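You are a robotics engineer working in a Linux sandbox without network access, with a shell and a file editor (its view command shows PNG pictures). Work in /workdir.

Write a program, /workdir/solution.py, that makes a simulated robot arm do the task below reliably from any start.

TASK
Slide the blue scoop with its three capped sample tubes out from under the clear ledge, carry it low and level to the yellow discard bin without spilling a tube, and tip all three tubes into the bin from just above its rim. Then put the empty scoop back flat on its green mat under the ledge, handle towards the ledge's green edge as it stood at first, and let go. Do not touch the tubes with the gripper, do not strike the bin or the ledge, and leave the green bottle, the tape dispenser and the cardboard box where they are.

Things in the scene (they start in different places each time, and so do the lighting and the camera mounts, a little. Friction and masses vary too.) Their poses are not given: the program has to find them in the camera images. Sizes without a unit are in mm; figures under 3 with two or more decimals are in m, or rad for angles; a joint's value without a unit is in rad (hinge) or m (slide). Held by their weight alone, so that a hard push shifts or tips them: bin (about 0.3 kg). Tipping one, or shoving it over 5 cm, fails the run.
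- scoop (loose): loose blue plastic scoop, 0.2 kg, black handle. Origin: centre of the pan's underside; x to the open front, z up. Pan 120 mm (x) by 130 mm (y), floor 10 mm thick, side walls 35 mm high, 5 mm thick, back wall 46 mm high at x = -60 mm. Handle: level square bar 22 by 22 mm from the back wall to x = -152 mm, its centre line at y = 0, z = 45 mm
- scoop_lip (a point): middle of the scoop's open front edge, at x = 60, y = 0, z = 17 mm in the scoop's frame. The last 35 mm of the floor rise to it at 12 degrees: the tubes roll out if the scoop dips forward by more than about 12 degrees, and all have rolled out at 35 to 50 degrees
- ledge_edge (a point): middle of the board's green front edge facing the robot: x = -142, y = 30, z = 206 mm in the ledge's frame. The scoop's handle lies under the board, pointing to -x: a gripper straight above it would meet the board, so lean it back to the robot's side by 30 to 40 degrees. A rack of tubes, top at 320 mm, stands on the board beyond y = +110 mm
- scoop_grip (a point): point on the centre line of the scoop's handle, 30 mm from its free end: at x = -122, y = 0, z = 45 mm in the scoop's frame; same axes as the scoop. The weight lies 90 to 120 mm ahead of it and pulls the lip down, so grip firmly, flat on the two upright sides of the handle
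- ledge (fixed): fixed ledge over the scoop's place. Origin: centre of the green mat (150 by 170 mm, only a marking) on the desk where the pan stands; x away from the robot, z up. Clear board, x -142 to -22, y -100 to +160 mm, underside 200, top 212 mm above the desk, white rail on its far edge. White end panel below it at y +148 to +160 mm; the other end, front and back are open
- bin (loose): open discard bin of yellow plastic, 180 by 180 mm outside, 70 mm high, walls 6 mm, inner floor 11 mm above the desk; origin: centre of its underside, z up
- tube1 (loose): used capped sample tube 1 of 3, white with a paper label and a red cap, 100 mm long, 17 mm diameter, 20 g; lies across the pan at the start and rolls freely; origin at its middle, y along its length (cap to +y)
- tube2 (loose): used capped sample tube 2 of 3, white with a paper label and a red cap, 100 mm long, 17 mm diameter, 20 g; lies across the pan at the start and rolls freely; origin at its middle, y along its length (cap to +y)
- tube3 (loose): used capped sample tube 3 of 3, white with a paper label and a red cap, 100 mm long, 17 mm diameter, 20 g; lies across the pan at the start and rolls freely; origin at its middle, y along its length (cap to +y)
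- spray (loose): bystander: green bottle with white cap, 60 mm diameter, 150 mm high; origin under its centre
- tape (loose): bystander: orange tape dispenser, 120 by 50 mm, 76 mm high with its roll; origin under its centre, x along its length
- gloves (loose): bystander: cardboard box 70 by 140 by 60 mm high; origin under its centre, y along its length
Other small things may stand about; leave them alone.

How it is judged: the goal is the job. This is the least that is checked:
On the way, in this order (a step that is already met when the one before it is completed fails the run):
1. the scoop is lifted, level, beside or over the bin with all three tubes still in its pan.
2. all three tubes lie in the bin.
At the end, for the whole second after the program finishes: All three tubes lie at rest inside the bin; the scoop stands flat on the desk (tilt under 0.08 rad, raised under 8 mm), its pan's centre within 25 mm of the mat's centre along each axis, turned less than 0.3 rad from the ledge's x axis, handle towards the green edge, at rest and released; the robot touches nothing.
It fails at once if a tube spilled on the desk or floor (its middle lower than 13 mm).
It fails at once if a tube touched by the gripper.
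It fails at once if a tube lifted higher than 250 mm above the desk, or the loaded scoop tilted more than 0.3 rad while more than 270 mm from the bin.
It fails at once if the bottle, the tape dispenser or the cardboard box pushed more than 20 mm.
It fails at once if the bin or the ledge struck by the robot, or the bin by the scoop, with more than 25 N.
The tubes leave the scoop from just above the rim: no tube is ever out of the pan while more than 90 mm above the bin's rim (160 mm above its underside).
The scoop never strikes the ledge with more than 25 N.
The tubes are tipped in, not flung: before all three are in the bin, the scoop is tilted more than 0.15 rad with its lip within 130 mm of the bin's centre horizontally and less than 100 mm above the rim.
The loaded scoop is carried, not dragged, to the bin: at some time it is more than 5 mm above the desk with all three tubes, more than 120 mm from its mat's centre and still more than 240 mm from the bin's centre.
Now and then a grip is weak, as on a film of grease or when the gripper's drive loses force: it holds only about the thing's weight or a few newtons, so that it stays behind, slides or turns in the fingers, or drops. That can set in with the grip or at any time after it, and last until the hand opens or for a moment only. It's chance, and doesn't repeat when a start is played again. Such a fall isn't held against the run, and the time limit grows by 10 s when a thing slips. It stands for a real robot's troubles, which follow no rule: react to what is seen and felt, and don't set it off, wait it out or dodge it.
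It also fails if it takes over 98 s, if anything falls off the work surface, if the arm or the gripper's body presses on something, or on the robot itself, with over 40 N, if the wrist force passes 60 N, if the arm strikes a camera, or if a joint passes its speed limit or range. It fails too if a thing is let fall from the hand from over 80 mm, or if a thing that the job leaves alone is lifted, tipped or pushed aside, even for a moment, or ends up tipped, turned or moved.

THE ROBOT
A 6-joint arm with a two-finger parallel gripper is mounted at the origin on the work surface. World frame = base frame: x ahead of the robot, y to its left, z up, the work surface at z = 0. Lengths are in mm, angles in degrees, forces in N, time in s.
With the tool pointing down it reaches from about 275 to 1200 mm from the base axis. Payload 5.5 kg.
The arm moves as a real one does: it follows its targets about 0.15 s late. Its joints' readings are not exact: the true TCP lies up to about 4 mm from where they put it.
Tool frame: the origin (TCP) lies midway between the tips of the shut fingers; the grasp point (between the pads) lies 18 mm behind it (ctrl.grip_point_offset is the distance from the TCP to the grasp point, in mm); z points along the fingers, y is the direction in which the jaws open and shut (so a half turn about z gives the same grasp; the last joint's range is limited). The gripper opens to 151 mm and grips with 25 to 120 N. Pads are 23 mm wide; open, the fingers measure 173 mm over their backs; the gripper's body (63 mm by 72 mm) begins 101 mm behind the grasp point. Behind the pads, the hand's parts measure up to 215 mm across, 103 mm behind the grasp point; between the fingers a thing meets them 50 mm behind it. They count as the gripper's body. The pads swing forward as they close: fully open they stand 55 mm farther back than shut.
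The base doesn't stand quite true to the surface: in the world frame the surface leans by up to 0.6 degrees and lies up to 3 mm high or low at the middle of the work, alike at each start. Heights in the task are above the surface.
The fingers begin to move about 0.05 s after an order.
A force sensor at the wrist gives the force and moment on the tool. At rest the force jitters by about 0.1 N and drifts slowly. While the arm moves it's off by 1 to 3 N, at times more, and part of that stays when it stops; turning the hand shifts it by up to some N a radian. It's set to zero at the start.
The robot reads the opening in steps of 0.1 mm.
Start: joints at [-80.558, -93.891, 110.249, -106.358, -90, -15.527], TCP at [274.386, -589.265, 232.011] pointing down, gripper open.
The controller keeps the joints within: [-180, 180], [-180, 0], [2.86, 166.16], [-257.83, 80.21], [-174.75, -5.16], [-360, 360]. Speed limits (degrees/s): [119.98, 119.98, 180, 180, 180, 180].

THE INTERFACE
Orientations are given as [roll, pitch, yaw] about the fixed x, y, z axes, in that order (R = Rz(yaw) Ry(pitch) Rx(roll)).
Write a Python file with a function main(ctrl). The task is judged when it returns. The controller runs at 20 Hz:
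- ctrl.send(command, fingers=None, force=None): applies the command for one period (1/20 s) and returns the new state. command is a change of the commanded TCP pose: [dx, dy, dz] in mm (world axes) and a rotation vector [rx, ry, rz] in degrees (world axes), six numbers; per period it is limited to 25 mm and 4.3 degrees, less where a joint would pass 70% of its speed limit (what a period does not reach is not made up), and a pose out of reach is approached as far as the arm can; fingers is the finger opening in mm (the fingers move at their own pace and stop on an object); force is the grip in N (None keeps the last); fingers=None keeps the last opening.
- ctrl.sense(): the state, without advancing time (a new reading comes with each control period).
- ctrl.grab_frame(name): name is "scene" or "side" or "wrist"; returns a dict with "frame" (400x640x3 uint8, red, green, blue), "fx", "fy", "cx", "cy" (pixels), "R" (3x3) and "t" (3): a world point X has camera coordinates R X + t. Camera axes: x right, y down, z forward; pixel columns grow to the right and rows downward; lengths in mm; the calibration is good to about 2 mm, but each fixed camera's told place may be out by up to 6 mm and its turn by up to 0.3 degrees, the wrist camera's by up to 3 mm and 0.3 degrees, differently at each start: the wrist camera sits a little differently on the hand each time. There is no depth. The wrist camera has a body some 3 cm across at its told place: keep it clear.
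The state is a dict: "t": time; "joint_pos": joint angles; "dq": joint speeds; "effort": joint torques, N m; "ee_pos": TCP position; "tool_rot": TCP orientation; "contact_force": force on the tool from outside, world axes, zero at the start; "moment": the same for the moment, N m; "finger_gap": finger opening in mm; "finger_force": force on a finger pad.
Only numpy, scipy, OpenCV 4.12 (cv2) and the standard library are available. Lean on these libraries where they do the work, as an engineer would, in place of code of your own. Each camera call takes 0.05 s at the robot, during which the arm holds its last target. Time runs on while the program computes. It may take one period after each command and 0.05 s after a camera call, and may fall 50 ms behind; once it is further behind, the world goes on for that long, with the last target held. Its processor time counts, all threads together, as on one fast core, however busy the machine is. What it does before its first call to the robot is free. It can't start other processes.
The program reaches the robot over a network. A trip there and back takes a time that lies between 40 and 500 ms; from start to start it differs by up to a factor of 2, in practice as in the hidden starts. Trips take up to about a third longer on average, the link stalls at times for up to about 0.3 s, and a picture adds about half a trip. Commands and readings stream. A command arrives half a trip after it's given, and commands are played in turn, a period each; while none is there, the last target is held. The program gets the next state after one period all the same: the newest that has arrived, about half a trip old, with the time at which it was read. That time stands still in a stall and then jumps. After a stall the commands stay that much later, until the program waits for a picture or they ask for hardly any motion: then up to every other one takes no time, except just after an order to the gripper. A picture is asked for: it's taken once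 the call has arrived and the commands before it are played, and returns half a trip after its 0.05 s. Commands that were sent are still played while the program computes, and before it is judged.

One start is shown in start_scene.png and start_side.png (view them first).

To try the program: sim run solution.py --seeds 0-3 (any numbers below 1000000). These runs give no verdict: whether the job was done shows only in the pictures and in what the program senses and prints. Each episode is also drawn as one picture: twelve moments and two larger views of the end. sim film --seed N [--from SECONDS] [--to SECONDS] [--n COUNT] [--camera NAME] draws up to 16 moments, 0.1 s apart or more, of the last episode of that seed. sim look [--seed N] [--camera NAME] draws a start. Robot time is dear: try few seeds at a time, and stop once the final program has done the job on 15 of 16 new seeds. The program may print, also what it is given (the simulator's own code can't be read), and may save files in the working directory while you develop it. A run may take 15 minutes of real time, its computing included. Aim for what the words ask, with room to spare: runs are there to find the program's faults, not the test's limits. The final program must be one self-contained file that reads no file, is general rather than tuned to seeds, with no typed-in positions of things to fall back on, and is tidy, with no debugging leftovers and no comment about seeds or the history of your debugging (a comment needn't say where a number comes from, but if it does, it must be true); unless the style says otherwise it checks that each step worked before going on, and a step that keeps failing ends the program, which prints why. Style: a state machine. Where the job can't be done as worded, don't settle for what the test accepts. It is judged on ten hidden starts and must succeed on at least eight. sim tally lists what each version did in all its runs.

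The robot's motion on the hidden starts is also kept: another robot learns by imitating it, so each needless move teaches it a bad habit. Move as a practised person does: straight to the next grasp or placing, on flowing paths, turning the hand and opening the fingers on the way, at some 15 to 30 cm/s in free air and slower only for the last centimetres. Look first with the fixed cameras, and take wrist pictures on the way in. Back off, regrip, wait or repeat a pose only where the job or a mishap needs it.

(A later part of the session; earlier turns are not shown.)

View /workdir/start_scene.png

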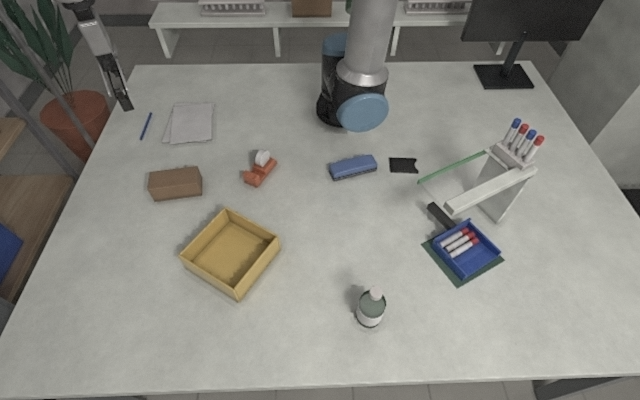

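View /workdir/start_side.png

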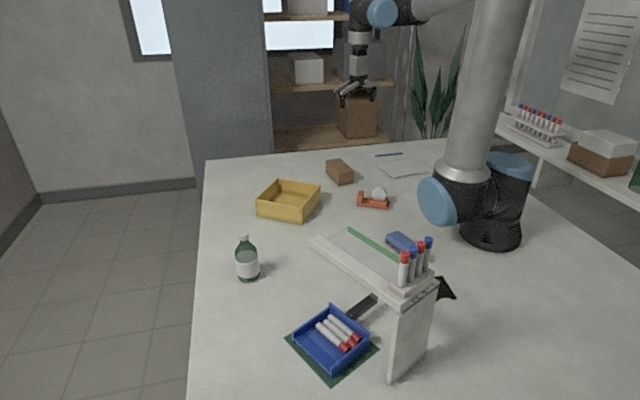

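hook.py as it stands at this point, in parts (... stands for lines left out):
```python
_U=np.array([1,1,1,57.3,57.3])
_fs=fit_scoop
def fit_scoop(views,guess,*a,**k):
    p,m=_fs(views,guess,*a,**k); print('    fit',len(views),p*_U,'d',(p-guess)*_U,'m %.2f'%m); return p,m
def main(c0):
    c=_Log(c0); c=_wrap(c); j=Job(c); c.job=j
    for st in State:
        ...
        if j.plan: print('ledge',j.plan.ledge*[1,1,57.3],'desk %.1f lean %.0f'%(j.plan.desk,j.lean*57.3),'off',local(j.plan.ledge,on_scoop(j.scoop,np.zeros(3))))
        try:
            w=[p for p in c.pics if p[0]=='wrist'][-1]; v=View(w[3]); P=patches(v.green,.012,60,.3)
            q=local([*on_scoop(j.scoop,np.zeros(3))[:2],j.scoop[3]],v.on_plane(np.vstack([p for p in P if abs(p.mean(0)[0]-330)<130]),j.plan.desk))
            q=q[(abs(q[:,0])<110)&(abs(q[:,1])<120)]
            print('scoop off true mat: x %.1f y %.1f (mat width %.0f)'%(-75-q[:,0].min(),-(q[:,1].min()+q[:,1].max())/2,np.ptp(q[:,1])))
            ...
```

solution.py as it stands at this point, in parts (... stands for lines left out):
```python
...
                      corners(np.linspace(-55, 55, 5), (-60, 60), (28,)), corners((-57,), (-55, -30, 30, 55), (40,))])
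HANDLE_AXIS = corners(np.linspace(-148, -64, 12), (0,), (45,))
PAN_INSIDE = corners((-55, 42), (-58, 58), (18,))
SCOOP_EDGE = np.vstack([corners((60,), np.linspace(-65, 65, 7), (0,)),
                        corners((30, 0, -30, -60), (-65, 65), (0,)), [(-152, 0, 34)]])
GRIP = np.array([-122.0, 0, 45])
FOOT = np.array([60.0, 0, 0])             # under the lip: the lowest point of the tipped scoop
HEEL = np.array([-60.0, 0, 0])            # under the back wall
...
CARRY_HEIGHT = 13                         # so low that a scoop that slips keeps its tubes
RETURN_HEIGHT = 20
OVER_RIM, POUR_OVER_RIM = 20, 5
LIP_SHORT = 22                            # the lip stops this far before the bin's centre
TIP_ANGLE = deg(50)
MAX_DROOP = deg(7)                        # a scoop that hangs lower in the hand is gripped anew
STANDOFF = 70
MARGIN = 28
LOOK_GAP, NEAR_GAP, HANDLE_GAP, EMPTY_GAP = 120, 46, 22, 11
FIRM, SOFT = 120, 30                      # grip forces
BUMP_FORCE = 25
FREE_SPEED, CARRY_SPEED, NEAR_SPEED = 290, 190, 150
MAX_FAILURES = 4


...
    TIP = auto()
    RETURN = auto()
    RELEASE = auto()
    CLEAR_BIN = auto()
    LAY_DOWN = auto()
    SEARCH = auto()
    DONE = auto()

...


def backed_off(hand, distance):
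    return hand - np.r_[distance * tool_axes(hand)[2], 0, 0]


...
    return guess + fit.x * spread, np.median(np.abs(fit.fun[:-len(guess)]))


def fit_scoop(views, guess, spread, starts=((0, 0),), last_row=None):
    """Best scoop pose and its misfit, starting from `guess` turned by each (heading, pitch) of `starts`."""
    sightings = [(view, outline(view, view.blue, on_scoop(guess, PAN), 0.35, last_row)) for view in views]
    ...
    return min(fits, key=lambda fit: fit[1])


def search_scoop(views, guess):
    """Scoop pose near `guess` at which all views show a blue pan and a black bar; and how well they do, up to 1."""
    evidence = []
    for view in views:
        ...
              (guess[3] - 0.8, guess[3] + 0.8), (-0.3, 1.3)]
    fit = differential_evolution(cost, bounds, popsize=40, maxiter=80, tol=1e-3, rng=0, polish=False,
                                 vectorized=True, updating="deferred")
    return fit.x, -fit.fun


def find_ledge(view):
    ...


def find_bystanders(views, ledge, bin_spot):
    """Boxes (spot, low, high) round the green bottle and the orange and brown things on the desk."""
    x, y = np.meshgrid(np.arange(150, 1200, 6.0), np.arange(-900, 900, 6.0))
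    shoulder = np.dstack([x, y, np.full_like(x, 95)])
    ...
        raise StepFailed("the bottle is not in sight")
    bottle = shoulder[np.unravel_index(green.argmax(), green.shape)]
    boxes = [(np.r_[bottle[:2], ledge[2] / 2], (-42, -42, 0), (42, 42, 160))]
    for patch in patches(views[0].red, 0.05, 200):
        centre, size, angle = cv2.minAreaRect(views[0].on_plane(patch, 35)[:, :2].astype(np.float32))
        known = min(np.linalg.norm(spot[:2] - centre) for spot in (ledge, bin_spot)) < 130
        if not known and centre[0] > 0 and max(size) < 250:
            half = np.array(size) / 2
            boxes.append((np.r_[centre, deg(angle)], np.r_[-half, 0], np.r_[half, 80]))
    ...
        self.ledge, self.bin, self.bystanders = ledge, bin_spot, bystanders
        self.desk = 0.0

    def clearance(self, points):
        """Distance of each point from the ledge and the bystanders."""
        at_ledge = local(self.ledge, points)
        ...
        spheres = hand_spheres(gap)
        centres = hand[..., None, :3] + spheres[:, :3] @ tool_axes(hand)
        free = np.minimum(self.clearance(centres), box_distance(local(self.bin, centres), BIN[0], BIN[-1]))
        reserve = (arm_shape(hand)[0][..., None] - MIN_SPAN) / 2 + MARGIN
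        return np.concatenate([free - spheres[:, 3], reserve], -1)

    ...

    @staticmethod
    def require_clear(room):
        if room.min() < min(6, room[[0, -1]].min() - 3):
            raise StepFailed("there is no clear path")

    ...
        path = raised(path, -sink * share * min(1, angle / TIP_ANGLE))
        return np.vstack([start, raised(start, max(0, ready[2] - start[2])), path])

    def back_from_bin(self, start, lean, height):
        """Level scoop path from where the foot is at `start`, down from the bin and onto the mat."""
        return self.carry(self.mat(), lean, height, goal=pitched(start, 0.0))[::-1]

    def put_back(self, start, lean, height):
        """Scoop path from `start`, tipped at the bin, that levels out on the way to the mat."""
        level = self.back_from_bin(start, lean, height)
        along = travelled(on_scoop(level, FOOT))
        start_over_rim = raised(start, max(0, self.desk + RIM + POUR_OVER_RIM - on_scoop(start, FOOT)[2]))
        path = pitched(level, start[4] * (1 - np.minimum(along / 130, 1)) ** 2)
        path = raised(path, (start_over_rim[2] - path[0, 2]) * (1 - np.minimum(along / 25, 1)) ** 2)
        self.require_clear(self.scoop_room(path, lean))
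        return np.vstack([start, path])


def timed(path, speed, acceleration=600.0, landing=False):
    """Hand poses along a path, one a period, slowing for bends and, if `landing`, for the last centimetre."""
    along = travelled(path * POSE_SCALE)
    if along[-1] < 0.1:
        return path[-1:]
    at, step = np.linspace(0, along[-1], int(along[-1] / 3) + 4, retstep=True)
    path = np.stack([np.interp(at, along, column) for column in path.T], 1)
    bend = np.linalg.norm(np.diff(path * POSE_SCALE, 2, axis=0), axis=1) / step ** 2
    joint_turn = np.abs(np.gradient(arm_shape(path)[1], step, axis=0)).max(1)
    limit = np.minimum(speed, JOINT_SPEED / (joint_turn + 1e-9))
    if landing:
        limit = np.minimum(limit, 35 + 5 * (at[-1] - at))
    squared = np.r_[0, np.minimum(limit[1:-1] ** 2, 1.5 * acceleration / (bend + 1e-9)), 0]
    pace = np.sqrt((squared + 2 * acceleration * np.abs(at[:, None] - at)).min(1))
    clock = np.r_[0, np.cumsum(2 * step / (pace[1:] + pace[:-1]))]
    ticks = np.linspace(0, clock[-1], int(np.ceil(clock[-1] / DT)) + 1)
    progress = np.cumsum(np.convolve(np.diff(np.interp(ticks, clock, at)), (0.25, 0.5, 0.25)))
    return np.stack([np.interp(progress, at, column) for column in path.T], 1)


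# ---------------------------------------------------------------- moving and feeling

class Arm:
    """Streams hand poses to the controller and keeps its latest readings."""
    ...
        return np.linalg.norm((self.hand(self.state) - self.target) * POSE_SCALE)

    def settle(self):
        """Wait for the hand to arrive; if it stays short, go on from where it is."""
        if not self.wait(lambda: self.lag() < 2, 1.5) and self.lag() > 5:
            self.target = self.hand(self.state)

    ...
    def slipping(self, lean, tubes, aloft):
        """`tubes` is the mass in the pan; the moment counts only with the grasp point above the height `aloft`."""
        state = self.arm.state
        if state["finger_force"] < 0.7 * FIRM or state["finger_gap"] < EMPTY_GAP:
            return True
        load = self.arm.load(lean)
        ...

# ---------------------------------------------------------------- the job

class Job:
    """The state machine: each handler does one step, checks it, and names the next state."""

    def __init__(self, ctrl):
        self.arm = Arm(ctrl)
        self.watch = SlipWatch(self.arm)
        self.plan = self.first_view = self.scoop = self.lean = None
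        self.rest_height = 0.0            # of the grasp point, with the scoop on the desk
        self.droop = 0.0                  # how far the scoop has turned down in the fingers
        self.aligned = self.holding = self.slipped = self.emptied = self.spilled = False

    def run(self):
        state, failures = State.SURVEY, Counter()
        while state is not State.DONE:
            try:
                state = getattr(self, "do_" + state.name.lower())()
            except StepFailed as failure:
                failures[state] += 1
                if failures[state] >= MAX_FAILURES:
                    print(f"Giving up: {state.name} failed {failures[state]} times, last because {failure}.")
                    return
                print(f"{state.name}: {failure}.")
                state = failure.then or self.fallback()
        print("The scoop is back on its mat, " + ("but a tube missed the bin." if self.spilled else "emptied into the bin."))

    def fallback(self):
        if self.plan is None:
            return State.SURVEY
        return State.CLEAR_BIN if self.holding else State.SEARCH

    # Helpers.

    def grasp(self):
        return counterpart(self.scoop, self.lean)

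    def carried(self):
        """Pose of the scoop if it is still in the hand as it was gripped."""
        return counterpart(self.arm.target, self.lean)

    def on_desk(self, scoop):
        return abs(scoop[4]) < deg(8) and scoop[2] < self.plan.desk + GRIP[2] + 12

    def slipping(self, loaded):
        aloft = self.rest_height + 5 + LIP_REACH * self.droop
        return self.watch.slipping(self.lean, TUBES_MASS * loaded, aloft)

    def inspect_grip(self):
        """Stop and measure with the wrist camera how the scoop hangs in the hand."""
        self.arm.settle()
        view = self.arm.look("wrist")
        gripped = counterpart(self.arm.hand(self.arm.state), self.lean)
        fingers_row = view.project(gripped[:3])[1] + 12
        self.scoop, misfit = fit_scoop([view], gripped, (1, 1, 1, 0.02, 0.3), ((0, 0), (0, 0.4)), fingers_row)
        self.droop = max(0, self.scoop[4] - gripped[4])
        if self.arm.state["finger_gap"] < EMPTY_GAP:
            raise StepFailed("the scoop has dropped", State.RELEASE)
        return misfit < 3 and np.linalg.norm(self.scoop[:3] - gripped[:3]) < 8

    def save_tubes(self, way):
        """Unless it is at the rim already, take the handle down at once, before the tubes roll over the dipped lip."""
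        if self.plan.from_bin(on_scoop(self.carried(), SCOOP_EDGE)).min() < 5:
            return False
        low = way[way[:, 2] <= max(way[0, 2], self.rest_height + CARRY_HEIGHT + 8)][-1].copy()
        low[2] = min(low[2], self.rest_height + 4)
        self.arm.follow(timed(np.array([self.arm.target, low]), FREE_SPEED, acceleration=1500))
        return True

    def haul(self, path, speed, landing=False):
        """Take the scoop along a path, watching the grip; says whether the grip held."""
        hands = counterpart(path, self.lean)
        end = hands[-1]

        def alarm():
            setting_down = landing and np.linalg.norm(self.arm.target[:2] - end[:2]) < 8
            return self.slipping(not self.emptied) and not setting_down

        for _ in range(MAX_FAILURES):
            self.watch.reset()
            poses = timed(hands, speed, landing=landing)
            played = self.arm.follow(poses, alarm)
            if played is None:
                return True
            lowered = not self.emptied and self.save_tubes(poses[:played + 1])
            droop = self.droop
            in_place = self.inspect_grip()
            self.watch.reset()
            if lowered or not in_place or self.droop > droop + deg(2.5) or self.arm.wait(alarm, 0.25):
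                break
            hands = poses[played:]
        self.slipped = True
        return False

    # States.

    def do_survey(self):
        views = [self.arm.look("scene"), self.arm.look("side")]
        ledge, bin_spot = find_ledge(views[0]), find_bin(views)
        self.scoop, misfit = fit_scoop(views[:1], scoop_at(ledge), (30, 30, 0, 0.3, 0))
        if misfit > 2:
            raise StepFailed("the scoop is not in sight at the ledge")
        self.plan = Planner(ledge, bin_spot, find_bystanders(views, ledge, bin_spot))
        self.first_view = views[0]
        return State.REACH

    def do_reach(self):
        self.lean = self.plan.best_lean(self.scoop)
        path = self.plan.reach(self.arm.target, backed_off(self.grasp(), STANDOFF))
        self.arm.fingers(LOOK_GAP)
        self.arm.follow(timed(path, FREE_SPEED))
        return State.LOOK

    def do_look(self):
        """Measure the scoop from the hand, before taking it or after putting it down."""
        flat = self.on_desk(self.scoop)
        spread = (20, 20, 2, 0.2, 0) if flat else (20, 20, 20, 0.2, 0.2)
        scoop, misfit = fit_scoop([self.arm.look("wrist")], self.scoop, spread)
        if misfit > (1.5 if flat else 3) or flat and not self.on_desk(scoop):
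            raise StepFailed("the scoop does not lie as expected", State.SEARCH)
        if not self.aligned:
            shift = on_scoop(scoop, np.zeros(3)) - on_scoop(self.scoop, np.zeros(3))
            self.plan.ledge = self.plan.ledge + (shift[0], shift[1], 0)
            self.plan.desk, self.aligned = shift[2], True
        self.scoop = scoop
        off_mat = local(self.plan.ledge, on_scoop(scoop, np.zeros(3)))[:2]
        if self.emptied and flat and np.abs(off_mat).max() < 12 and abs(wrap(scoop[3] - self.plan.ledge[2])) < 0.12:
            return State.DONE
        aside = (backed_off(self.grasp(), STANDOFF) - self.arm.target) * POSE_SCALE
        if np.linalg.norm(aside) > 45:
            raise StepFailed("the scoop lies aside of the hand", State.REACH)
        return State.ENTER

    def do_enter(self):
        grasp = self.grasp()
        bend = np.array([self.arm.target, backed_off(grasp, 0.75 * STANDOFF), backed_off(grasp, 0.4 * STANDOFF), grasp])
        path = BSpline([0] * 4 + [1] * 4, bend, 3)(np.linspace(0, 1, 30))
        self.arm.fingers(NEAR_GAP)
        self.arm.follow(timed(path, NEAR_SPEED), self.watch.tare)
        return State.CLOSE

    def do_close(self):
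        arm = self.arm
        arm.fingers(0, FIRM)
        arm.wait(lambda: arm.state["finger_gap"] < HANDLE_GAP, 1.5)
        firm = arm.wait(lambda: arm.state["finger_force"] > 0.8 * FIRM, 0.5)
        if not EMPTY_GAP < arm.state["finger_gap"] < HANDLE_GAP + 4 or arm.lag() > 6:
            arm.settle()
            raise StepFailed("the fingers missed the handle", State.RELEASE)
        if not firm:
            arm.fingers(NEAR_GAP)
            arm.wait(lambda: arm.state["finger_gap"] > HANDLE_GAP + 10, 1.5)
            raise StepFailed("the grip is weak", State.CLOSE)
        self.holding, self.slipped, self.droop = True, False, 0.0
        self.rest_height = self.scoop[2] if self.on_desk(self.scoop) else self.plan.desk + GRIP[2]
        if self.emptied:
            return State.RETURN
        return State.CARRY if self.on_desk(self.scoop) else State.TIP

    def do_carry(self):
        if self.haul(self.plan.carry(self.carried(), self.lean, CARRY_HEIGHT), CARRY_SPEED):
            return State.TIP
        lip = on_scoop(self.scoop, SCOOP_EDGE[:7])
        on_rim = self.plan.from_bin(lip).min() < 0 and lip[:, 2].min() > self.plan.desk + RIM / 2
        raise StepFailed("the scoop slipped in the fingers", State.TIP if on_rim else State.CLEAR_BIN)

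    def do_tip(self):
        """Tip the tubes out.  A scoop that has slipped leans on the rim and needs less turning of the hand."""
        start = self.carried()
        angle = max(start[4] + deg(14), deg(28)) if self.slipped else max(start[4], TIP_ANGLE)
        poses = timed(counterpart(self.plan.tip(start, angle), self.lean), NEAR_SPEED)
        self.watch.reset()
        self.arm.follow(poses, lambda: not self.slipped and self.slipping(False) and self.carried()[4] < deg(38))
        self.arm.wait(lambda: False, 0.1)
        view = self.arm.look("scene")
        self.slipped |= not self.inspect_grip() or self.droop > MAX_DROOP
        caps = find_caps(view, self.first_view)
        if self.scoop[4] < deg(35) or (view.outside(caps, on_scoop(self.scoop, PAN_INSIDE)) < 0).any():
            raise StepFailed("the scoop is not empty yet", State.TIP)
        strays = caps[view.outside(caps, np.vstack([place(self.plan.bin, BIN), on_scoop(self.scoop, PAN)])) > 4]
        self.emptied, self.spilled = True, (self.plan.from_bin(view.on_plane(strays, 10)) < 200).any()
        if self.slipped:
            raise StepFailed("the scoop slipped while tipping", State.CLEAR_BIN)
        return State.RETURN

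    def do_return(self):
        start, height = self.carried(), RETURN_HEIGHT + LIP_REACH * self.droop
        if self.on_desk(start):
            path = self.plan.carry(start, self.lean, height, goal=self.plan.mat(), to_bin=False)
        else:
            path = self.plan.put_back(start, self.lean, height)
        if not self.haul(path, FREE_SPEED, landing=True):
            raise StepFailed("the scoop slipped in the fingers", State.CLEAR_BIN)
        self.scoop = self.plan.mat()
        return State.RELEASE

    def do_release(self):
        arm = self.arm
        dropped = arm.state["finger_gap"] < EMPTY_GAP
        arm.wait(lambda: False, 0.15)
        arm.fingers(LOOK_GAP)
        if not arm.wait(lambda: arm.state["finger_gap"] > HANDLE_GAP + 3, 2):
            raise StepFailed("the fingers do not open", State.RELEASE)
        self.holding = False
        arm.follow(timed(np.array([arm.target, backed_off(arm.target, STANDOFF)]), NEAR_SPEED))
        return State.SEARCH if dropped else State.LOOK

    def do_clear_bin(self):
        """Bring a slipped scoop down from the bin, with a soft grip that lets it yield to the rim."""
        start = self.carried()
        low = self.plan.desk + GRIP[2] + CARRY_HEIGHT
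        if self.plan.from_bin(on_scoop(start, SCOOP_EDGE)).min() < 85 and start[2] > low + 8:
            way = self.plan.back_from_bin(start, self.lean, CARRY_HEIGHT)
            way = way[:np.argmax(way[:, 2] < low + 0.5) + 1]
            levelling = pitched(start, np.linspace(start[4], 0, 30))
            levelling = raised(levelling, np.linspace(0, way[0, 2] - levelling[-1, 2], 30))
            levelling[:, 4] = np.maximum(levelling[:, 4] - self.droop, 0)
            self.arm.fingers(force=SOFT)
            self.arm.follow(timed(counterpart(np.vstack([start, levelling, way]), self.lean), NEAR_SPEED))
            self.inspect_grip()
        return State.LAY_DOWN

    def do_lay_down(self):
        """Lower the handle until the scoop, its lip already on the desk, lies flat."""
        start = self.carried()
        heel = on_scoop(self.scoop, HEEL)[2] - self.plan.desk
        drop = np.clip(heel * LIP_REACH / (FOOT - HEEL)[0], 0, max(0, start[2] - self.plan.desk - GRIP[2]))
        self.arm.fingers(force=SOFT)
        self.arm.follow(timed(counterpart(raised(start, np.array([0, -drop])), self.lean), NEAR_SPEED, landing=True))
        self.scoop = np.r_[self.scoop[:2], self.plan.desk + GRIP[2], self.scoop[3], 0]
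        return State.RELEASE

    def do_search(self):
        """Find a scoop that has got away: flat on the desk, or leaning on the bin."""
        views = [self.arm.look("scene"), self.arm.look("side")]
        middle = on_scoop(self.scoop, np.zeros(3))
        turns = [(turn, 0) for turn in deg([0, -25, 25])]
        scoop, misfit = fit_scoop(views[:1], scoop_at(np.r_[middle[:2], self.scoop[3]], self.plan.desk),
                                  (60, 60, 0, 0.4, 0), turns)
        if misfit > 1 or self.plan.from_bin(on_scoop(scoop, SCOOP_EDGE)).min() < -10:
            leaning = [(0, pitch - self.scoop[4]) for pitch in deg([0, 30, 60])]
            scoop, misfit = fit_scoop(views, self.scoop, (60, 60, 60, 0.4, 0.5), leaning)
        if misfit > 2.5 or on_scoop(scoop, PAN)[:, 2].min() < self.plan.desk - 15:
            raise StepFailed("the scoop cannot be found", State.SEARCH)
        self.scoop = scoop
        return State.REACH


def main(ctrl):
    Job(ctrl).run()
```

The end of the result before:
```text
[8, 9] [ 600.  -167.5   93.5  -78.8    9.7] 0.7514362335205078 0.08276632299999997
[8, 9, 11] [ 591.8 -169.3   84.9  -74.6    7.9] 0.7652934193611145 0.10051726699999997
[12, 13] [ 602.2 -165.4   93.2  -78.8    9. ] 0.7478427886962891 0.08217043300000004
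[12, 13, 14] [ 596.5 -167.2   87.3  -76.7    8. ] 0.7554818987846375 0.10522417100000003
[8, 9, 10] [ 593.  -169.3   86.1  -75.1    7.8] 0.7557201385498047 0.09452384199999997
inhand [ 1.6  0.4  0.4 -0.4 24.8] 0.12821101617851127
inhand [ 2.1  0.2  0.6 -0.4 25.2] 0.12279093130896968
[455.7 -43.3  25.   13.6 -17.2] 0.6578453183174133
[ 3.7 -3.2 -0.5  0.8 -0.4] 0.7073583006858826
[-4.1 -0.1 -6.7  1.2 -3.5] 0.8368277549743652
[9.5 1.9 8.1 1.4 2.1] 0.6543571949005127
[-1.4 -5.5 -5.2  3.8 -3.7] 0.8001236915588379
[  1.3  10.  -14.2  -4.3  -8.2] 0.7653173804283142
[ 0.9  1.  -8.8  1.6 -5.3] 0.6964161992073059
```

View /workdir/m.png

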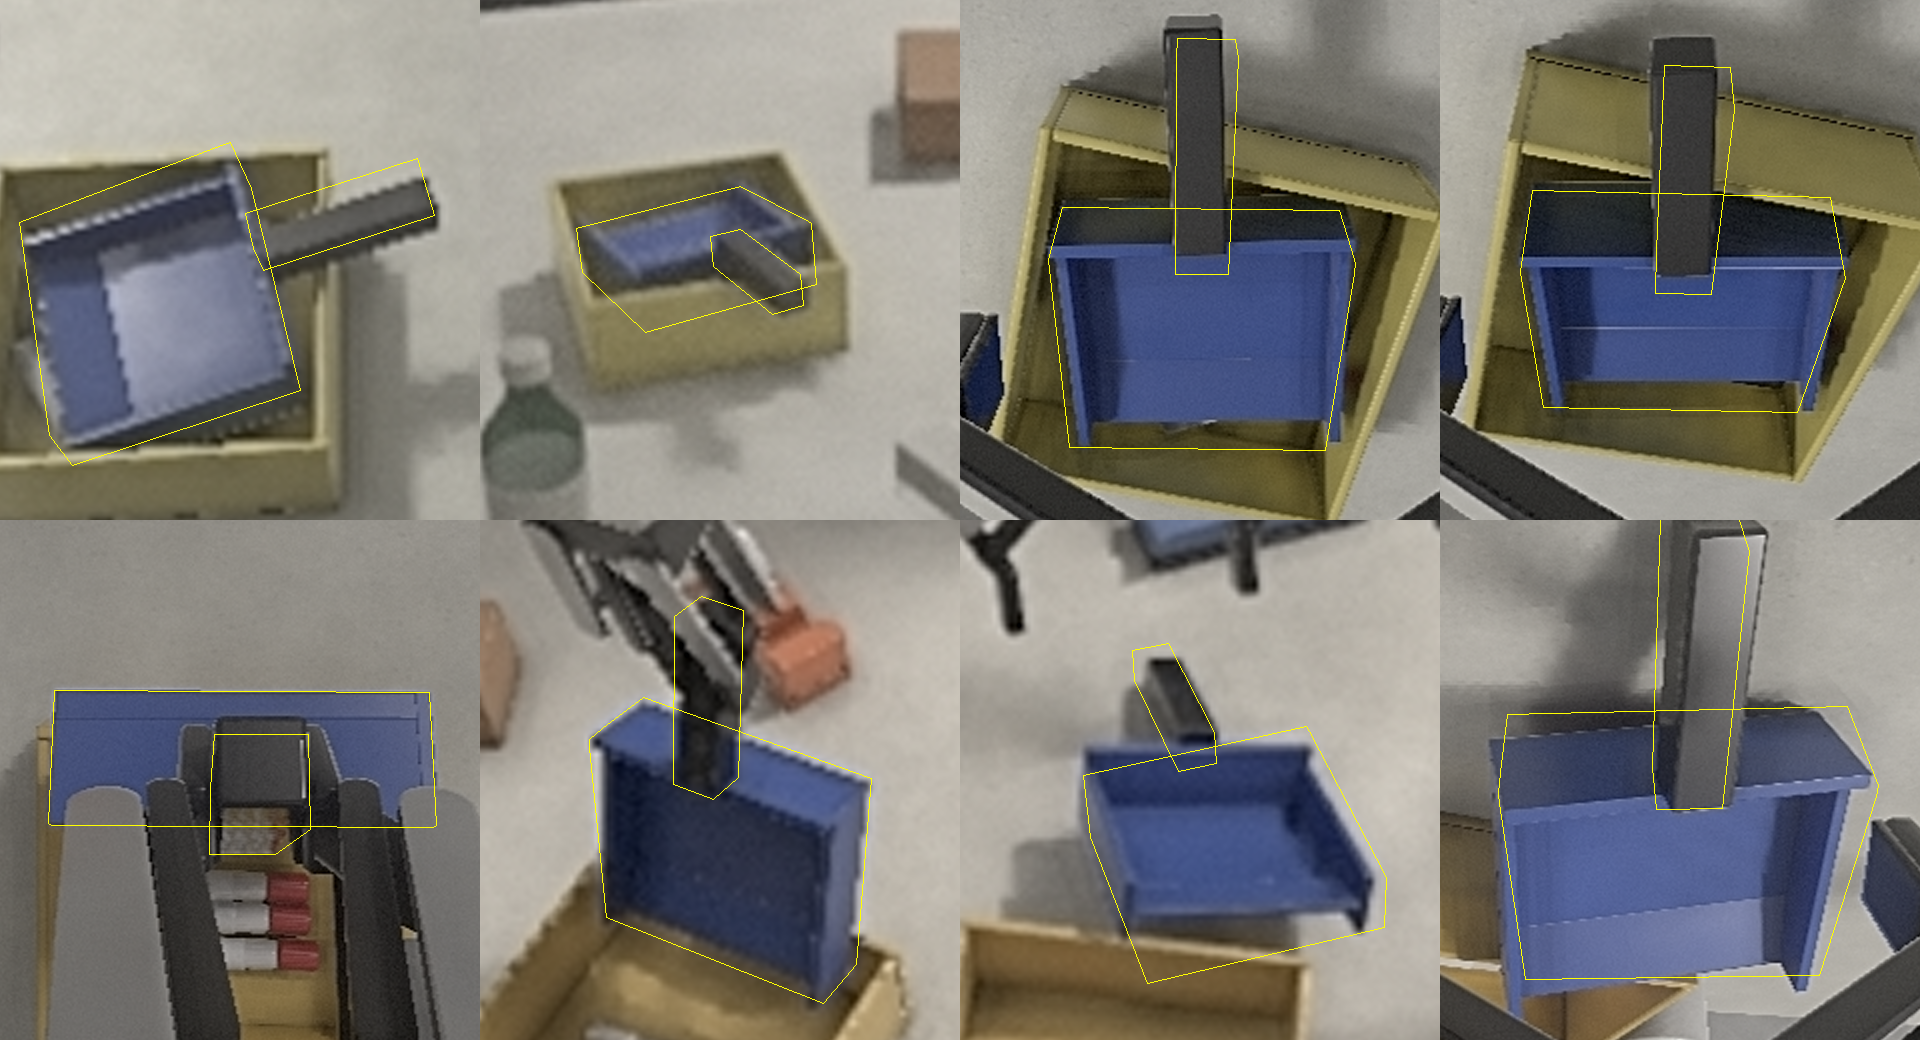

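```bash
cd /workdir; python3 - <<'E'
s=open('solution.py').read()
def rep(a,b):
    global s
    assert s.count(a)==1,a
    s=s.replace(a,b)
rep("FIRM, SOFT = 120, 30                      # grip forces\n","GRIP_FORCE = 120\n")
rep("MAX_FAILURES = 4","MAX_FAILURES = 7")
rep("    CLEAR_BIN = auto()\n    LAY_DOWN = auto()\n","    PARK = auto()\n    LAY_DOWN = auto()\n    REGRIP = auto()\n")
rep("MARGIN = 28\n","MARGIN, LEAST_MARGIN = 28, 6\n")
rep("(arm_shape(hand)[0][..., None] - MIN_SPAN) / 2 + MARGIN","0.55 * (arm_shape(hand)[0][..., None] - MIN_SPAN) + MARGIN")
rep("if room.min() < min(6, room[[0, -1]].min() - 3):","if room.min() < min(LEAST_MARGIN, room[0].min() - 3):")
rep('the green bottle and the orange and brown things on the desk."""','the green bottle and the other coloured things on the desk."""')
rep("for patch in patches(views[0].red, 0.05, 200):","for patch in patches(views[0].red, 0.05, 200) + patches(views[0].blue, 0.03, 200):")
rep("if not known and centre[0] > 0 and max(size) < 250:","if not known and centre[0] > 200 and max(size) < 250:")
a=s.index("    def back_from_bin("); b=s.index("def timed(")
s=s[:a]+'''    def put_back(self, start, lean, height):
        """Scoop path from `start`, tipped over the bin, that levels out on the way to the mat."""
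        level = self.carry(self.mat(), lean, height, goal=pitched(start, 0.0))[::-1]
        along = travelled(on_scoop(level, FOOT))
        path = pitched(level, start[4] * (1 - np.minimum(along / 130, 1)) ** 2)
        path = raised(path, (start[2] - path[0, 2]) * (1 - np.minimum(along / 25, 1)) ** 2)
        self.require_clear(self.scoop_room(path, lean))
        return path

    def park(self, start, lean, droop):
        """Path of a scoop that hangs `droop` low in the hand to just above a roomy place near the bin."""
        foot = on_scoop(start, FOOT)[2] - self.desk
        at_bin = self.from_bin(on_scoop(start, SCOOP_EDGE)).min() < BIN_SIDE
        cruise = max(foot, RIM + OVER_RIM if at_bin else CARRY_HEIGHT)
        lifted = raised(start, max(0, RIM + POUR_OVER_RIM - foot) * at_bin)
        levelled = pitched(lifted, np.linspace(start[4], droop, 30))
        levelled = raised(levelled, np.linspace(0, cruise - foot - (lifted - start)[2], 30))

        places = corners(start[3] + deg(np.arange(-50, 51, 10)), (180, 200, 220, 240, 260), np.arange(-90, 91, 30))
        flat = np.array([scoop_at(np.r_[place(np.r_[self.bin[:2], heading], (-back, side, 0))[:2], heading], self.desk)
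                         for heading, back, side in places])
        above = raised(pitched(flat, droop), cruise)
        ways = np.concatenate([np.linspace(levelled[-1], above, 12), np.linspace(above, raised(above, 8 - cruise), 4)])
        room = np.min([self.scoop_room(ways, lean + droop)[3:].min((0, 2)), self.scoop_room(flat, lean).min(1),
                       self.hand_room(backed_off(counterpart(flat, lean), STANDOFF), LOOK_GAP).min(1),
                       self.from_bin(on_scoop(flat, SCOOP_EDGE)).min(1) - BIN_SIDE], 0)
        best = np.argmax(np.minimum(room, MARGIN) - 0.05 * np.linalg.norm((above - levelled[-1]) * POSE_SCALE, axis=1))
        if room[best] < LEAST_MARGIN:
            raise StepFailed("there is no room to put the scoop down")
        return np.vstack([start, levelled, ways[:, best]])


'''+s[b:]
rep("    return hand - np.r_[distance * tool_axes(hand)[2], 0, 0]","    return np.concatenate([hand[..., :3] - distance * tool_axes(hand)[..., 2, :], hand[..., 3:]], -1)")
rep("LIP_SHORT = 22 ","BIN_SIDE = 12                             # a scoop nearer than this may be resting on the bin\nLIP_SHORT = 22 ")
rep("        if not self.wait(lambda: self.lag() < 2, 1.5) and self.lag() > 5:","        if not self.wait(lambda: self.lag() < 2, 1.2) and self.lag() > 5 and self.force() < 10:")
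rep('"""Wait for the hand to arrive; if it stays short, go on from where it is."""','"""Wait for the hand to arrive; if it stays short with nothing in its way, go on from where it is."""')
rep("0.7 * FIRM","0.7 * GRIP_FORCE")
a=s.index("class Job:")
s=s[:a]+'''class Job:
    """The state machine: each handler does one step, checks it, and names the next state."""

    def __init__(self, ctrl):
        self.arm = Arm(ctrl)
        self.watch = SlipWatch(self.arm)
        self.plan = self.first_view = None
        self.fixed_views = []
        self.scoop = None                 # where it was last seen or put
        self.lean = None                  # of the hand on the level scoop
        self.droop = 0.0                  # how far the scoop has turned down in the fingers
        self.rest_height = 0.0            # of the grasp point, with the scoop on the desk
        self.aligned = self.holding = self.slipped = self.emptied = self.spilled = False

    def run(self):
        state, failures = State.SURVEY, Counter()
        while state is not State.DONE:
            try:
                state = getattr(self, "do_" + state.name.lower())()
            except StepFailed as failure:
                failures[state] += 1
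                if failures[state] >= MAX_FAILURES:
                    print(f"Giving up: {state.name} failed {failures[state]} times, last because {failure}.")
                    return
                print(f"{state.name}: {failure}.")
                state = failure.then or self.fallback()
        print("The scoop is back on its mat,", "but a tube missed the bin." if self.spilled else "emptied into the bin.")

    def fallback(self):
        if self.plan is None:
            return State.SURVEY
        return State.PARK if self.holding else State.SEARCH

    # The job itself.

    def do_survey(self):
        views = [self.arm.look("scene"), self.arm.look("side")]
        ledge, bin_spot = find_ledge(views[0]), find_bin(views)
        self.scoop, misfit = fit_scoop(views[0], scoop_at(ledge), (30, 30, 0, 0.3, 0))
        if misfit > 2:
            raise StepFailed("the scoop is not in sight at the ledge")
        self.plan = Planner(ledge, bin_spot, find_bystanders(views, ledge, bin_spot))
        self.first_view = views[0]
        return State.REACH

    def do_reach(self):
        self.lean = self.plan.best_lean(self.scoop)
        path = self.plan.reach(self.arm.target, backed_off(self.grasp(), STANDOFF))
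        self.arm.fingers(LOOK_GAP)
        self.arm.follow(timed(path, FREE_SPEED))
        return State.LOOK

    def do_look(self):
        """Measure the scoop from the hand, before taking it or after putting it down."""
        view = self.arm.look("wrist")
        if self.on_desk(self.scoop):
            scoop, misfit = fit_scoop(view, self.scoop, (20, 20, 2, 0.2, 0))
            if misfit > 2 or not self.on_desk(scoop):
                raise StepFailed("the scoop does not lie as expected", State.SEARCH)
        else:
            scoop = search_scoop(self.fixed_views + [view], self.scoop)
        if not self.aligned:
            self.plan.align(on_scoop(scoop, ORIGIN) - on_scoop(self.scoop, ORIGIN))
            self.aligned = True
        self.scoop = scoop
        if self.emptied and self.on_mat(scoop):
            return State.DONE
        if np.linalg.norm((backed_off(self.grasp(), STANDOFF) - self.arm.target) * POSE_SCALE) > 45:
            raise StepFailed("the scoop lies aside of the hand", State.REACH)
        return State.ENTER

    def do_enter(self):
        grasp = self.grasp()
        bend = np.array([self.arm.target, backed_off(grasp, 0.75 * STANDOFF), backed_off(grasp, 0.4 * STANDOFF), grasp])
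        path = BSpline([0] * 4 + [1] * 4, bend, 3)(np.linspace(0, 1, 30))
        self.arm.fingers(NEAR_GAP)
        self.arm.follow(timed(path, NEAR_SPEED), self.watch.tare)
        return State.CLOSE

    def do_close(self):
        arm = self.arm
        arm.fingers(0, GRIP_FORCE)
        arm.wait(lambda: arm.state["finger_gap"] < HANDLE_GAP, 1.5)
        firm = arm.wait(lambda: arm.state["finger_force"] > 0.8 * GRIP_FORCE, 0.5)
        if not EMPTY_GAP < arm.state["finger_gap"] < HANDLE_GAP + 4 or arm.lag() > 8:
            arm.settle()
            raise StepFailed("the fingers missed the handle", State.RELEASE)
        if not firm:
            raise StepFailed("the grip is weak", State.REGRIP)
        self.holding, self.droop = True, 0.0
        self.slipped = not self.on_desk(self.scoop)
        self.rest_height = self.plan.mat()[2] if self.slipped else self.scoop[2]
        if not self.slipped:
            return State.RETURN if self.emptied else State.CARRY
        return State.TIP if not self.emptied and self.lip_on_rim() else State.PARK

    def do_carry(self):
        if not self.haul(self.plan.carry(self.carried(), self.lean, CARRY_HEIGHT), CARRY_SPEED):
            raise StepFailed("the scoop slipped in the fingers", State.TIP if self.lip_on_rim() else State.PARK)
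        return State.TIP

    def do_tip(self):
        """Tip the tubes out.  A scoop that has slipped leans on the rim and needs less turning of the hand."""
        start = self.carried()
        angle = max(start[4] + deg(14), deg(28)) if self.slipped else max(start[4], TIP_ANGLE)
        poses = timed(counterpart(self.plan.tip(start, angle), self.lean), NEAR_SPEED)
        self.watch.reset()
        self.arm.follow(poses, lambda: not self.slipped and self.slipping(False) and self.carried()[4] < deg(38))
        view = self.arm.look("scene")
        self.slipped |= not self.inspect_grip() or self.droop > MAX_DROOP
        caps = find_caps(view, self.first_view)
        in_pan = (view.outside(caps, on_scoop(self.scoop, PAN_INSIDE)) < 0).any()
        if self.scoop[4] < deg(35) or in_pan and self.scoop[4] < TIP_ANGLE:
            raise StepFailed("the scoop is not empty yet", State.TIP)
        strays = caps[view.outside(caps, np.vstack([place(self.plan.bin, BIN), on_scoop(self.scoop, PAN)])) > 4]
        self.emptied, self.spilled = True, (self.plan.from_bin(view.on_plane(strays, 10)) < 200).any()
        if self.slipped:
            raise StepFailed("the scoop slipped while tipping", State.PARK)
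        return State.RETURN

    def do_return(self):
        start, height = self.carried(), RETURN_HEIGHT + LIP_REACH * self.droop
        if self.on_desk(start):
            path = self.plan.carry(start, self.lean, height, goal=self.plan.mat(), to_bin=False)
        else:
            path = self.plan.put_back(start, self.lean, height)
        if not self.haul(path, FREE_SPEED, landing=True):
            raise StepFailed("the scoop slipped in the fingers", State.PARK)
        self.scoop = self.plan.mat()
        return State.RELEASE

    def do_release(self):
        lost = self.arm.state["finger_gap"] < EMPTY_GAP or not self.on_desk(self.scoop)
        self.let_go(LOOK_GAP)
        self.arm.follow(timed(np.array([self.arm.target, backed_off(self.arm.target, STANDOFF)]), NEAR_SPEED))
        return State.SEARCH if lost else State.LOOK

    # Putting mishaps right.

    def do_park(self):
        """Bring a slipped scoop to where it can be laid down.

        Held firmly, it is lifted clear of the bin as it hangs; held limply, it is drawn off the rim."""
        if not self.slipped:
            self.inspect_grip()
        at_bin = self.plan.from_bin(on_scoop(self.scoop, SCOOP_EDGE)).min() < BIN_SIDE
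        if at_bin or self.scoop[4] > SMALL_DIP:
            droop = 0.0 if at_bin and self.grip_is_limp() else self.droop
            path = self.plan.park(counterpart(self.arm.target, self.lean + droop), self.lean, droop)
            self.slipped = False
            self.arm.follow(timed(counterpart(path, self.lean + droop), NEAR_SPEED))
            self.inspect_grip()
        return State.LAY_DOWN

    def do_lay_down(self):
        """Set the lip on the desk and swing the handle down about it."""
        scoop, desk = self.scoop.copy(), self.plan.desk
        if on_scoop(scoop, FOOT)[2] < desk:           # the heel is what the camera sees best
            heel = on_scoop(scoop, HEEL)
            scoop[4] = np.arcsin(np.clip((heel[2] - desk) / (FOOT - HEEL)[0], 0, 1))
            scoop[:3] += heel - on_scoop(scoop, HEEL)
        path = pitched(raised(scoop, desk - on_scoop(scoop, FOOT)[2]), np.linspace(scoop[4], 0, 20))
        hands = self.arm.target + (np.vstack([scoop, path]) - scoop) * (1, 1, 1, 0, 0)
        hands[:, 2] = np.clip(hands[:, 2], min(path[-1, 2], hands[0, 2]), hands[0, 2])
        self.arm.follow(timed(hands, NEAR_SPEED, landing=True))
        self.scoop = path[-1]
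        still_in_reach = scoop[4] < SMALL_DIP and np.linalg.norm((self.grasp() - hands[-1]) * POSE_SCALE) < 20
        return State.REGRIP if still_in_reach and not (self.emptied and self.on_mat(self.scoop)) else State.RELEASE

    def do_regrip(self):
        self.let_go(NEAR_GAP)
        self.arm.follow(timed(np.array([self.arm.target, self.grasp()]), NEAR_SPEED))
        return State.CLOSE

    def do_search(self):
        """Find a scoop that has got away: flat on the desk, or leaning on the bin."""
        self.fixed_views = [self.arm.look("scene"), self.arm.look("side")]
        scoop = search_scoop(self.fixed_views + [self.arm.look("wrist")], self.scoop)
        middle = on_scoop(scoop, ORIGIN)
        if middle[2] < self.plan.desk + 15 and abs(scoop[4]) < deg(13) and self.plan.from_bin(middle) > 0:
            scoop = scoop_at(np.r_[middle[:2], scoop[3]], self.plan.desk)
        self.scoop = scoop
        return State.REACH

    # Shared by the states.

    def grasp(self):
        """Hand pose for taking the scoop; shallower on the bin, to keep the fingertips off the rim."""
        return backed_off(counterpart(self.scoop, self.lean), 0 if self.on_desk(self.scoop) else 5)

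    def carried(self):
        """Pose of the scoop if it is still in the hand as it was gripped."""
        return counterpart(self.arm.target, self.lean)

    def on_desk(self, scoop):
        return abs(scoop[4]) < deg(2) and abs(scoop[2] - self.plan.mat()[2]) < 16

    def on_mat(self, scoop):
        off = local(self.plan.ledge, on_scoop(scoop, ORIGIN))[:2]
        return self.on_desk(scoop) and np.abs(off).max() < 12 and abs(wrap(scoop[3] - self.plan.ledge[2])) < 0.12

    def lip_on_rim(self):
        lip = on_scoop(self.scoop, LIP_EDGE)
        return self.plan.from_bin(lip).min() < 0 and lip[:, 2].min() > self.plan.desk + RIM / 2

    def let_go(self, gap):
        arm = self.arm
        arm.wait(lambda: False, 0.15)                 # the arm follows that much late
        arm.fingers(gap)
        if not arm.wait(lambda: arm.state["finger_gap"] > HANDLE_GAP + 3, 2):
            raise StepFailed("the fingers do not open", State.RELEASE)
        self.holding = False

    def slipping(self, loaded):
        return self.watch.slipping(self.lean, TUBES_MASS * loaded, self.rest_height + 5 + LIP_REACH * self.droop)

    def inspect_grip(self):
        """Stop and measure with the wrist camera how the scoop hangs; says whether it is still at the grip point."""
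        self.arm.settle()
        view = self.arm.look("wrist")
        gripped = counterpart(self.arm.hand(self.arm.state), self.lean)
        if self.arm.state["finger_gap"] < EMPTY_GAP:
            self.scoop = gripped
            raise StepFailed("the scoop has dropped", State.RELEASE)
        fingers_row = view.project(gripped[:3])[1] + 12
        self.scoop, misfit = min((fit_scoop(view, gripped + (0, 0, 0, 0, dip), (1, 1, 1, 0.02, 0.3), fingers_row)
                                  for dip in (0, 0.4)), key=lambda fit: fit[1])
        if misfit > 3:
            self.scoop = gripped
        self.droop = max(0, self.scoop[4] - gripped[4])
        return misfit <= 3 and np.linalg.norm(self.scoop[:3] - gripped[:3]) < 8

    def grip_is_limp(self):
        """Turn the hand back a little, and see and feel whether the scoop comes along."""
        droop, turn = self.droop, np.clip(self.carried()[4] + deg(5), 0, deg(15))
        self.arm.follow(timed(self.arm.target + np.outer((0, turn), (0, 0, 0, 0, 1)), NEAR_SPEED))
        self.inspect_grip()
        self.watch.reset()
        return self.droop > droop + deg(4) or self.arm.wait(lambda: self.slipping(False), 0.25)

    def save_tubes(self, way):
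        """Unless it is at the rim already, take the handle down at once, before the tubes roll over the dipped lip."""
        if self.plan.from_bin(on_scoop(self.carried(), SCOOP_EDGE)).min() < 5:
            return False
        low = way[way[:, 2] <= max(way[0, 2], self.rest_height + CARRY_HEIGHT + 8)][-1].copy()
        low[2] = min(low[2], self.rest_height + 4)
        self.arm.follow(timed(np.array([self.arm.target, low]), FREE_SPEED, acceleration=1500))
        return True

    def haul(self, path, speed, landing=False):
        """Take the scoop along a path, watching the grip; says whether the grip held."""
        hands = counterpart(path, self.lean)
        end = hands[-1]

        def alarm():
            setting_down = landing and np.linalg.norm(self.arm.target[:2] - end[:2]) < 8
            return self.slipping(not self.emptied) and not setting_down

        for _ in range(3):
            self.watch.reset()
            poses = timed(hands, speed, landing=landing)
            played = self.arm.follow(poses, alarm)
            if played is None:
                return True
            lowered = not self.emptied and self.save_tubes(poses[:played + 1])
            droop = self.droop
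            in_place = self.inspect_grip()
            self.watch.reset()
            if lowered or not in_place or self.droop > droop + deg(2.5) or self.arm.wait(alarm, 0.25):
                break
            hands = poses[played:]
        self.slipped = True
        return False


def main(ctrl):
    Job(ctrl).run()
'''
a=s.index("def fit_scoop("); b=s.index("def search_scoop(")
s=s[:a]+'''def fit_scoop(view, guess, spread, last_row=None):
    """Scoop pose, about `spread` from `guess`, that matches the blue pan's outline; and the misfit in pixels."""
    sighting = view, outline(view, view.blue, on_scoop(guess, PAN), 0.35, last_row)
    return fit_silhouette([sighting], lambda pose: on_scoop(pose, PAN), guess, np.array(spread))


'''+s[b:]
rep('a black bar; and how well they do, up to 1."""','a black bar."""')
rep("    return fit.x, -fit.fun\n",'''    if -fit.fun < 0.45:
        raise StepFailed("the scoop cannot be found", State.SEARCH)
    return fit.x
''')
rep('''SCOOP_EDGE = np.vstack([corners((60,), np.linspace(-65, 65, 7), (0,)),
                        corners((30, 0, -30, -60), (-65, 65), (0,)), [(-152, 0, 34)]])
''','''LIP_EDGE = corners((60,), np.linspace(-65, 65, 7), (0,))
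SCOOP_EDGE = np.vstack([LIP_EDGE, corners((30, 0, -30, -60), (-65, 65), (0,)), [(-152, 0, 34)]])
ORIGIN = np.zeros(3)
''')
rep("STANDOFF = 70\n","SMALL_DIP = deg(12)                       # up to this, a slipped scoop is laid down where it is\nSTANDOFF = 70\n")
rep('''    def clearance(self, points):''','''    def align(self, shift):
        """Correct mat and desk by how far the wrist camera finds the scoop from where the fixed one did."""
        self.ledge, self.desk = self.ledge + (shift[0], shift[1], 0), shift[2]

    def clearance(self, points):''')
open('solution.py','w').write(s)
h=open('hook.py').read()
h=h.replace("print('    fit',len(views),p*_U","print('    fit',p*_U").replace("def main(c0):","""_ss=search_scoop
def search_scoop(v,g):
    p=_ss(v,g); print('    search',p*_U); return p
def main(c0):""").replace("if abs(p.mean(0)[0]-330)<130","if abs(p.mean(0)[0]-330)<150")
open('hook.py','w').write(h)
E
cat > t8.py <<'E'
import sys,time
from solution import *
np.set_printoptions(precision=1,suppress=True,linewidth=220)
rng=np.random.default_rng(int(sys.argv[1])); u=rng.uniform; R=[]
for k in range(80):
    L=np.array([u(572,642),u(220,322),deg(u(0,32))]); c=place(L,(u(-13,13),u(-15,15),0)); S=scoop_at(np.r_[c[:2],L[2]+deg(u(-8.5,8.5))],-6)
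    B=np.array([u(585,665),u(-335,-228),u(0,1.57)]); b=[(np.array([u(755,800),u(-55,55),L[2]/2]),(-42,-42,0),(42,42,160)),(np.array([290,20,.2]),(-40,-80,0),(40,80,80)),(np.array([u(280,320),u(-350,-290),u(-.6,.6)]),(-75,-35,0),(75,35,80))]
    P=Planner(L,B,b); P.desk=-6; st='reach'
    try:
        lean=P.best_lean(S); g=counterpart(S,lean); H=lambda p:counterpart(p,lean)
        r=P.reach(np.array([274.4,-589.3,250,deg(115),0]),backed_off(g,STANDOFF)); st='carry'; c=P.carry(S,lean,CARRY_HEIGHT); tp=P.tip(c[-1],TIP_ANGLE); st='back'; c2=P.put_back(tp[-1],lean,30)
        row=[np.degrees(lean)]
        for p,gap,v in((r,120,FREE_SPEED),(H(c),22,CARRY_SPEED),(H(c2),22,FREE_SPEED)):
            T=timed(p,v); row+=[P.hand_room(p,gap)[:,:-1].min(),arm_shape(p)[0].min(),len(T)*DT]
        ed=lambda p:min(P.clearance(on_scoop(p,SCOOP_EDGE)).min(),box_distance(local(B,on_scoop(p,SCOOP_EDGE))+(0,0,6),BIN[0],BIN[-1]).min())
        row+=[ed(c),ed(tp),ed(c2),np.degrees(c[-1,3]),np.degrees(r[:,4].min()),np.degrees(np.abs(np.diff(c2[:,3])).sum()-abs(c2[-1,3]-c2[0,3]))]
        R.append(row)
        for dr in (0,25):
            st='park%d'%dr; pk=P.park(counterpart(H(tp[-1]),lean+deg(dr)),lean,deg(dr))
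        st='deskback'; f=pitched(pk[-1],0.); f[2]=39; l2=P.best_lean(f); P.carry(f,l2,20,goal=P.mat(),to_bin=False)
        st='midcarry'; f=c[np.argmax(c[:,2]>60)].copy(); f[2]=39; P.carry(f,lean,13)
    except StepFailed as e: print('FAIL',st,e,L*[1,1,57.3],S*[1,1,1,57.3,1],B,'lean',np.degrees(lean),arm_shape(g)[0].round(),arm_shape(backed_off(g,70))[0].round())
R=np.array(R); print('lean | reach clr span T | carry | back | scoop clr c,t,b | heading minlean wiggle')
for q in (0,5,50,95,100): print(np.percentile(R,q,0))
E
for i in 1 2 3; do OMP_NUM_THREADS=1 python3 t8.py $i > o$i.txt & done; wait; cat o?.txt
```

```text
FAIL park25 there is no room to put the scoop down [607.2 223.8   3.3] [485.3 230.   39.    2.1   0. ] [ 585.3 -312.3    1.2] lean 35.0 226.0 229.0
lean | reach clr span T | carry | back | scoop clr c,t,b | heading minlean wiggle
[ 31.   34.6 188.4   3.6  24.4 184.9   2.8  19.2 183.3   3.2  20.    5.    5.  -59.9  -1.3  -0. ]
[ 33.   36.9 200.1   3.6  25.6 194.5   2.8  24.3 188.4   3.2  20.    5.    5.  -57.9   0.   -0. ]
[ 35.   46.1 216.2   3.9  30.8 199.8   3.1  28.  199.8   3.5  20.    5.    5.  -51.5   0.    0. ]
[ 38.   52.4 222.7   4.2  39.3 239.    3.5  31.  228.1   3.7  20.    5.    5.  -39.8   0.    0. ]
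[ 38.   56.2 239.2   4.4  42.  265.1   3.6  33.1 262.5   3.8  20.    5.    5.  -26.7   0.   17.1]
lean | reach clr span T | carry | back | scoop clr c,t,b | heading minlean wiggle
[ 32.   26.1 190.8   3.5  23.3 182.    2.8  21.3 178.    3.2  20.    5.    5.  -63.1  -2.8  -0. ]
[ 33.   31.3 199.1   3.6  25.  191.3   2.8  25.3 188.5   3.2  20.    5.    5.  -57.    0.   -0. ]
[ 35.   43.6 216.    3.9  30.5 199.7   3.1  28.3 199.7   3.5  20.    5.    5.  -50.9   0.    0. ]
[ 38.   53.3 221.2   4.2  39.3 235.1   3.5  32.  225.3   3.7  20.    5.    5.  -36.9   0.    0. ]
[ 38.   58.6 223.7   4.4  43.2 278.    3.5  34.8 269.9   3.9  20.    5.    5.  -24.2   0.    8.2]
FAIL deskback there is no clear path [578.  244.2  25.6] [474.2 183.5  39.   24.5   0. ] [ 623.3 -317.9    1.2] lean 32.0 194.0 200.0
FAIL park25 there is no room to put the scoop down [575.4 260.7  10.6] [458.8 220.6  39.   18.1   0. ] [ 594.5 -234.     0.1] lean 33.0 187.0 198.0
FAIL deskback there is no clear path [581.  251.9   7.5] [474.7 224.8  39.   14.1   0. ] [ 629.2 -311.8    1.4] lean 36.0 185.0 189.0
lean | reach clr span T | carry | back | scoop clr c,t,b | heading minlean wiggle
[ 32.   30.6 188.7   3.5  23.5 184.6   2.8  24.5 178.3   3.2  20.    5.    5.  -59.7  -1.3  -0. ]
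[ 33.   35.2 200.1   3.6  25.3 191.8   2.9  25.4 190.5   3.3  20.    5.    5.  -58.2   0.   -0. ]
[ 35.   45.  216.6   3.9  31.  199.6   3.2  28.1 199.7   3.5  20.    5.    5.  -52.1   0.    0. ]
[ 37.   53.1 224.3   4.2  41.6 250.    3.5  30.7 243.1   3.7  20.    5.    5.  -40.    0.    0. ]
[ 38.   57.5 243.    4.2  43.7 271.4   3.6  32.6 263.1   3.9  20.    5.    5.  -29.1   0.    6.1]
```

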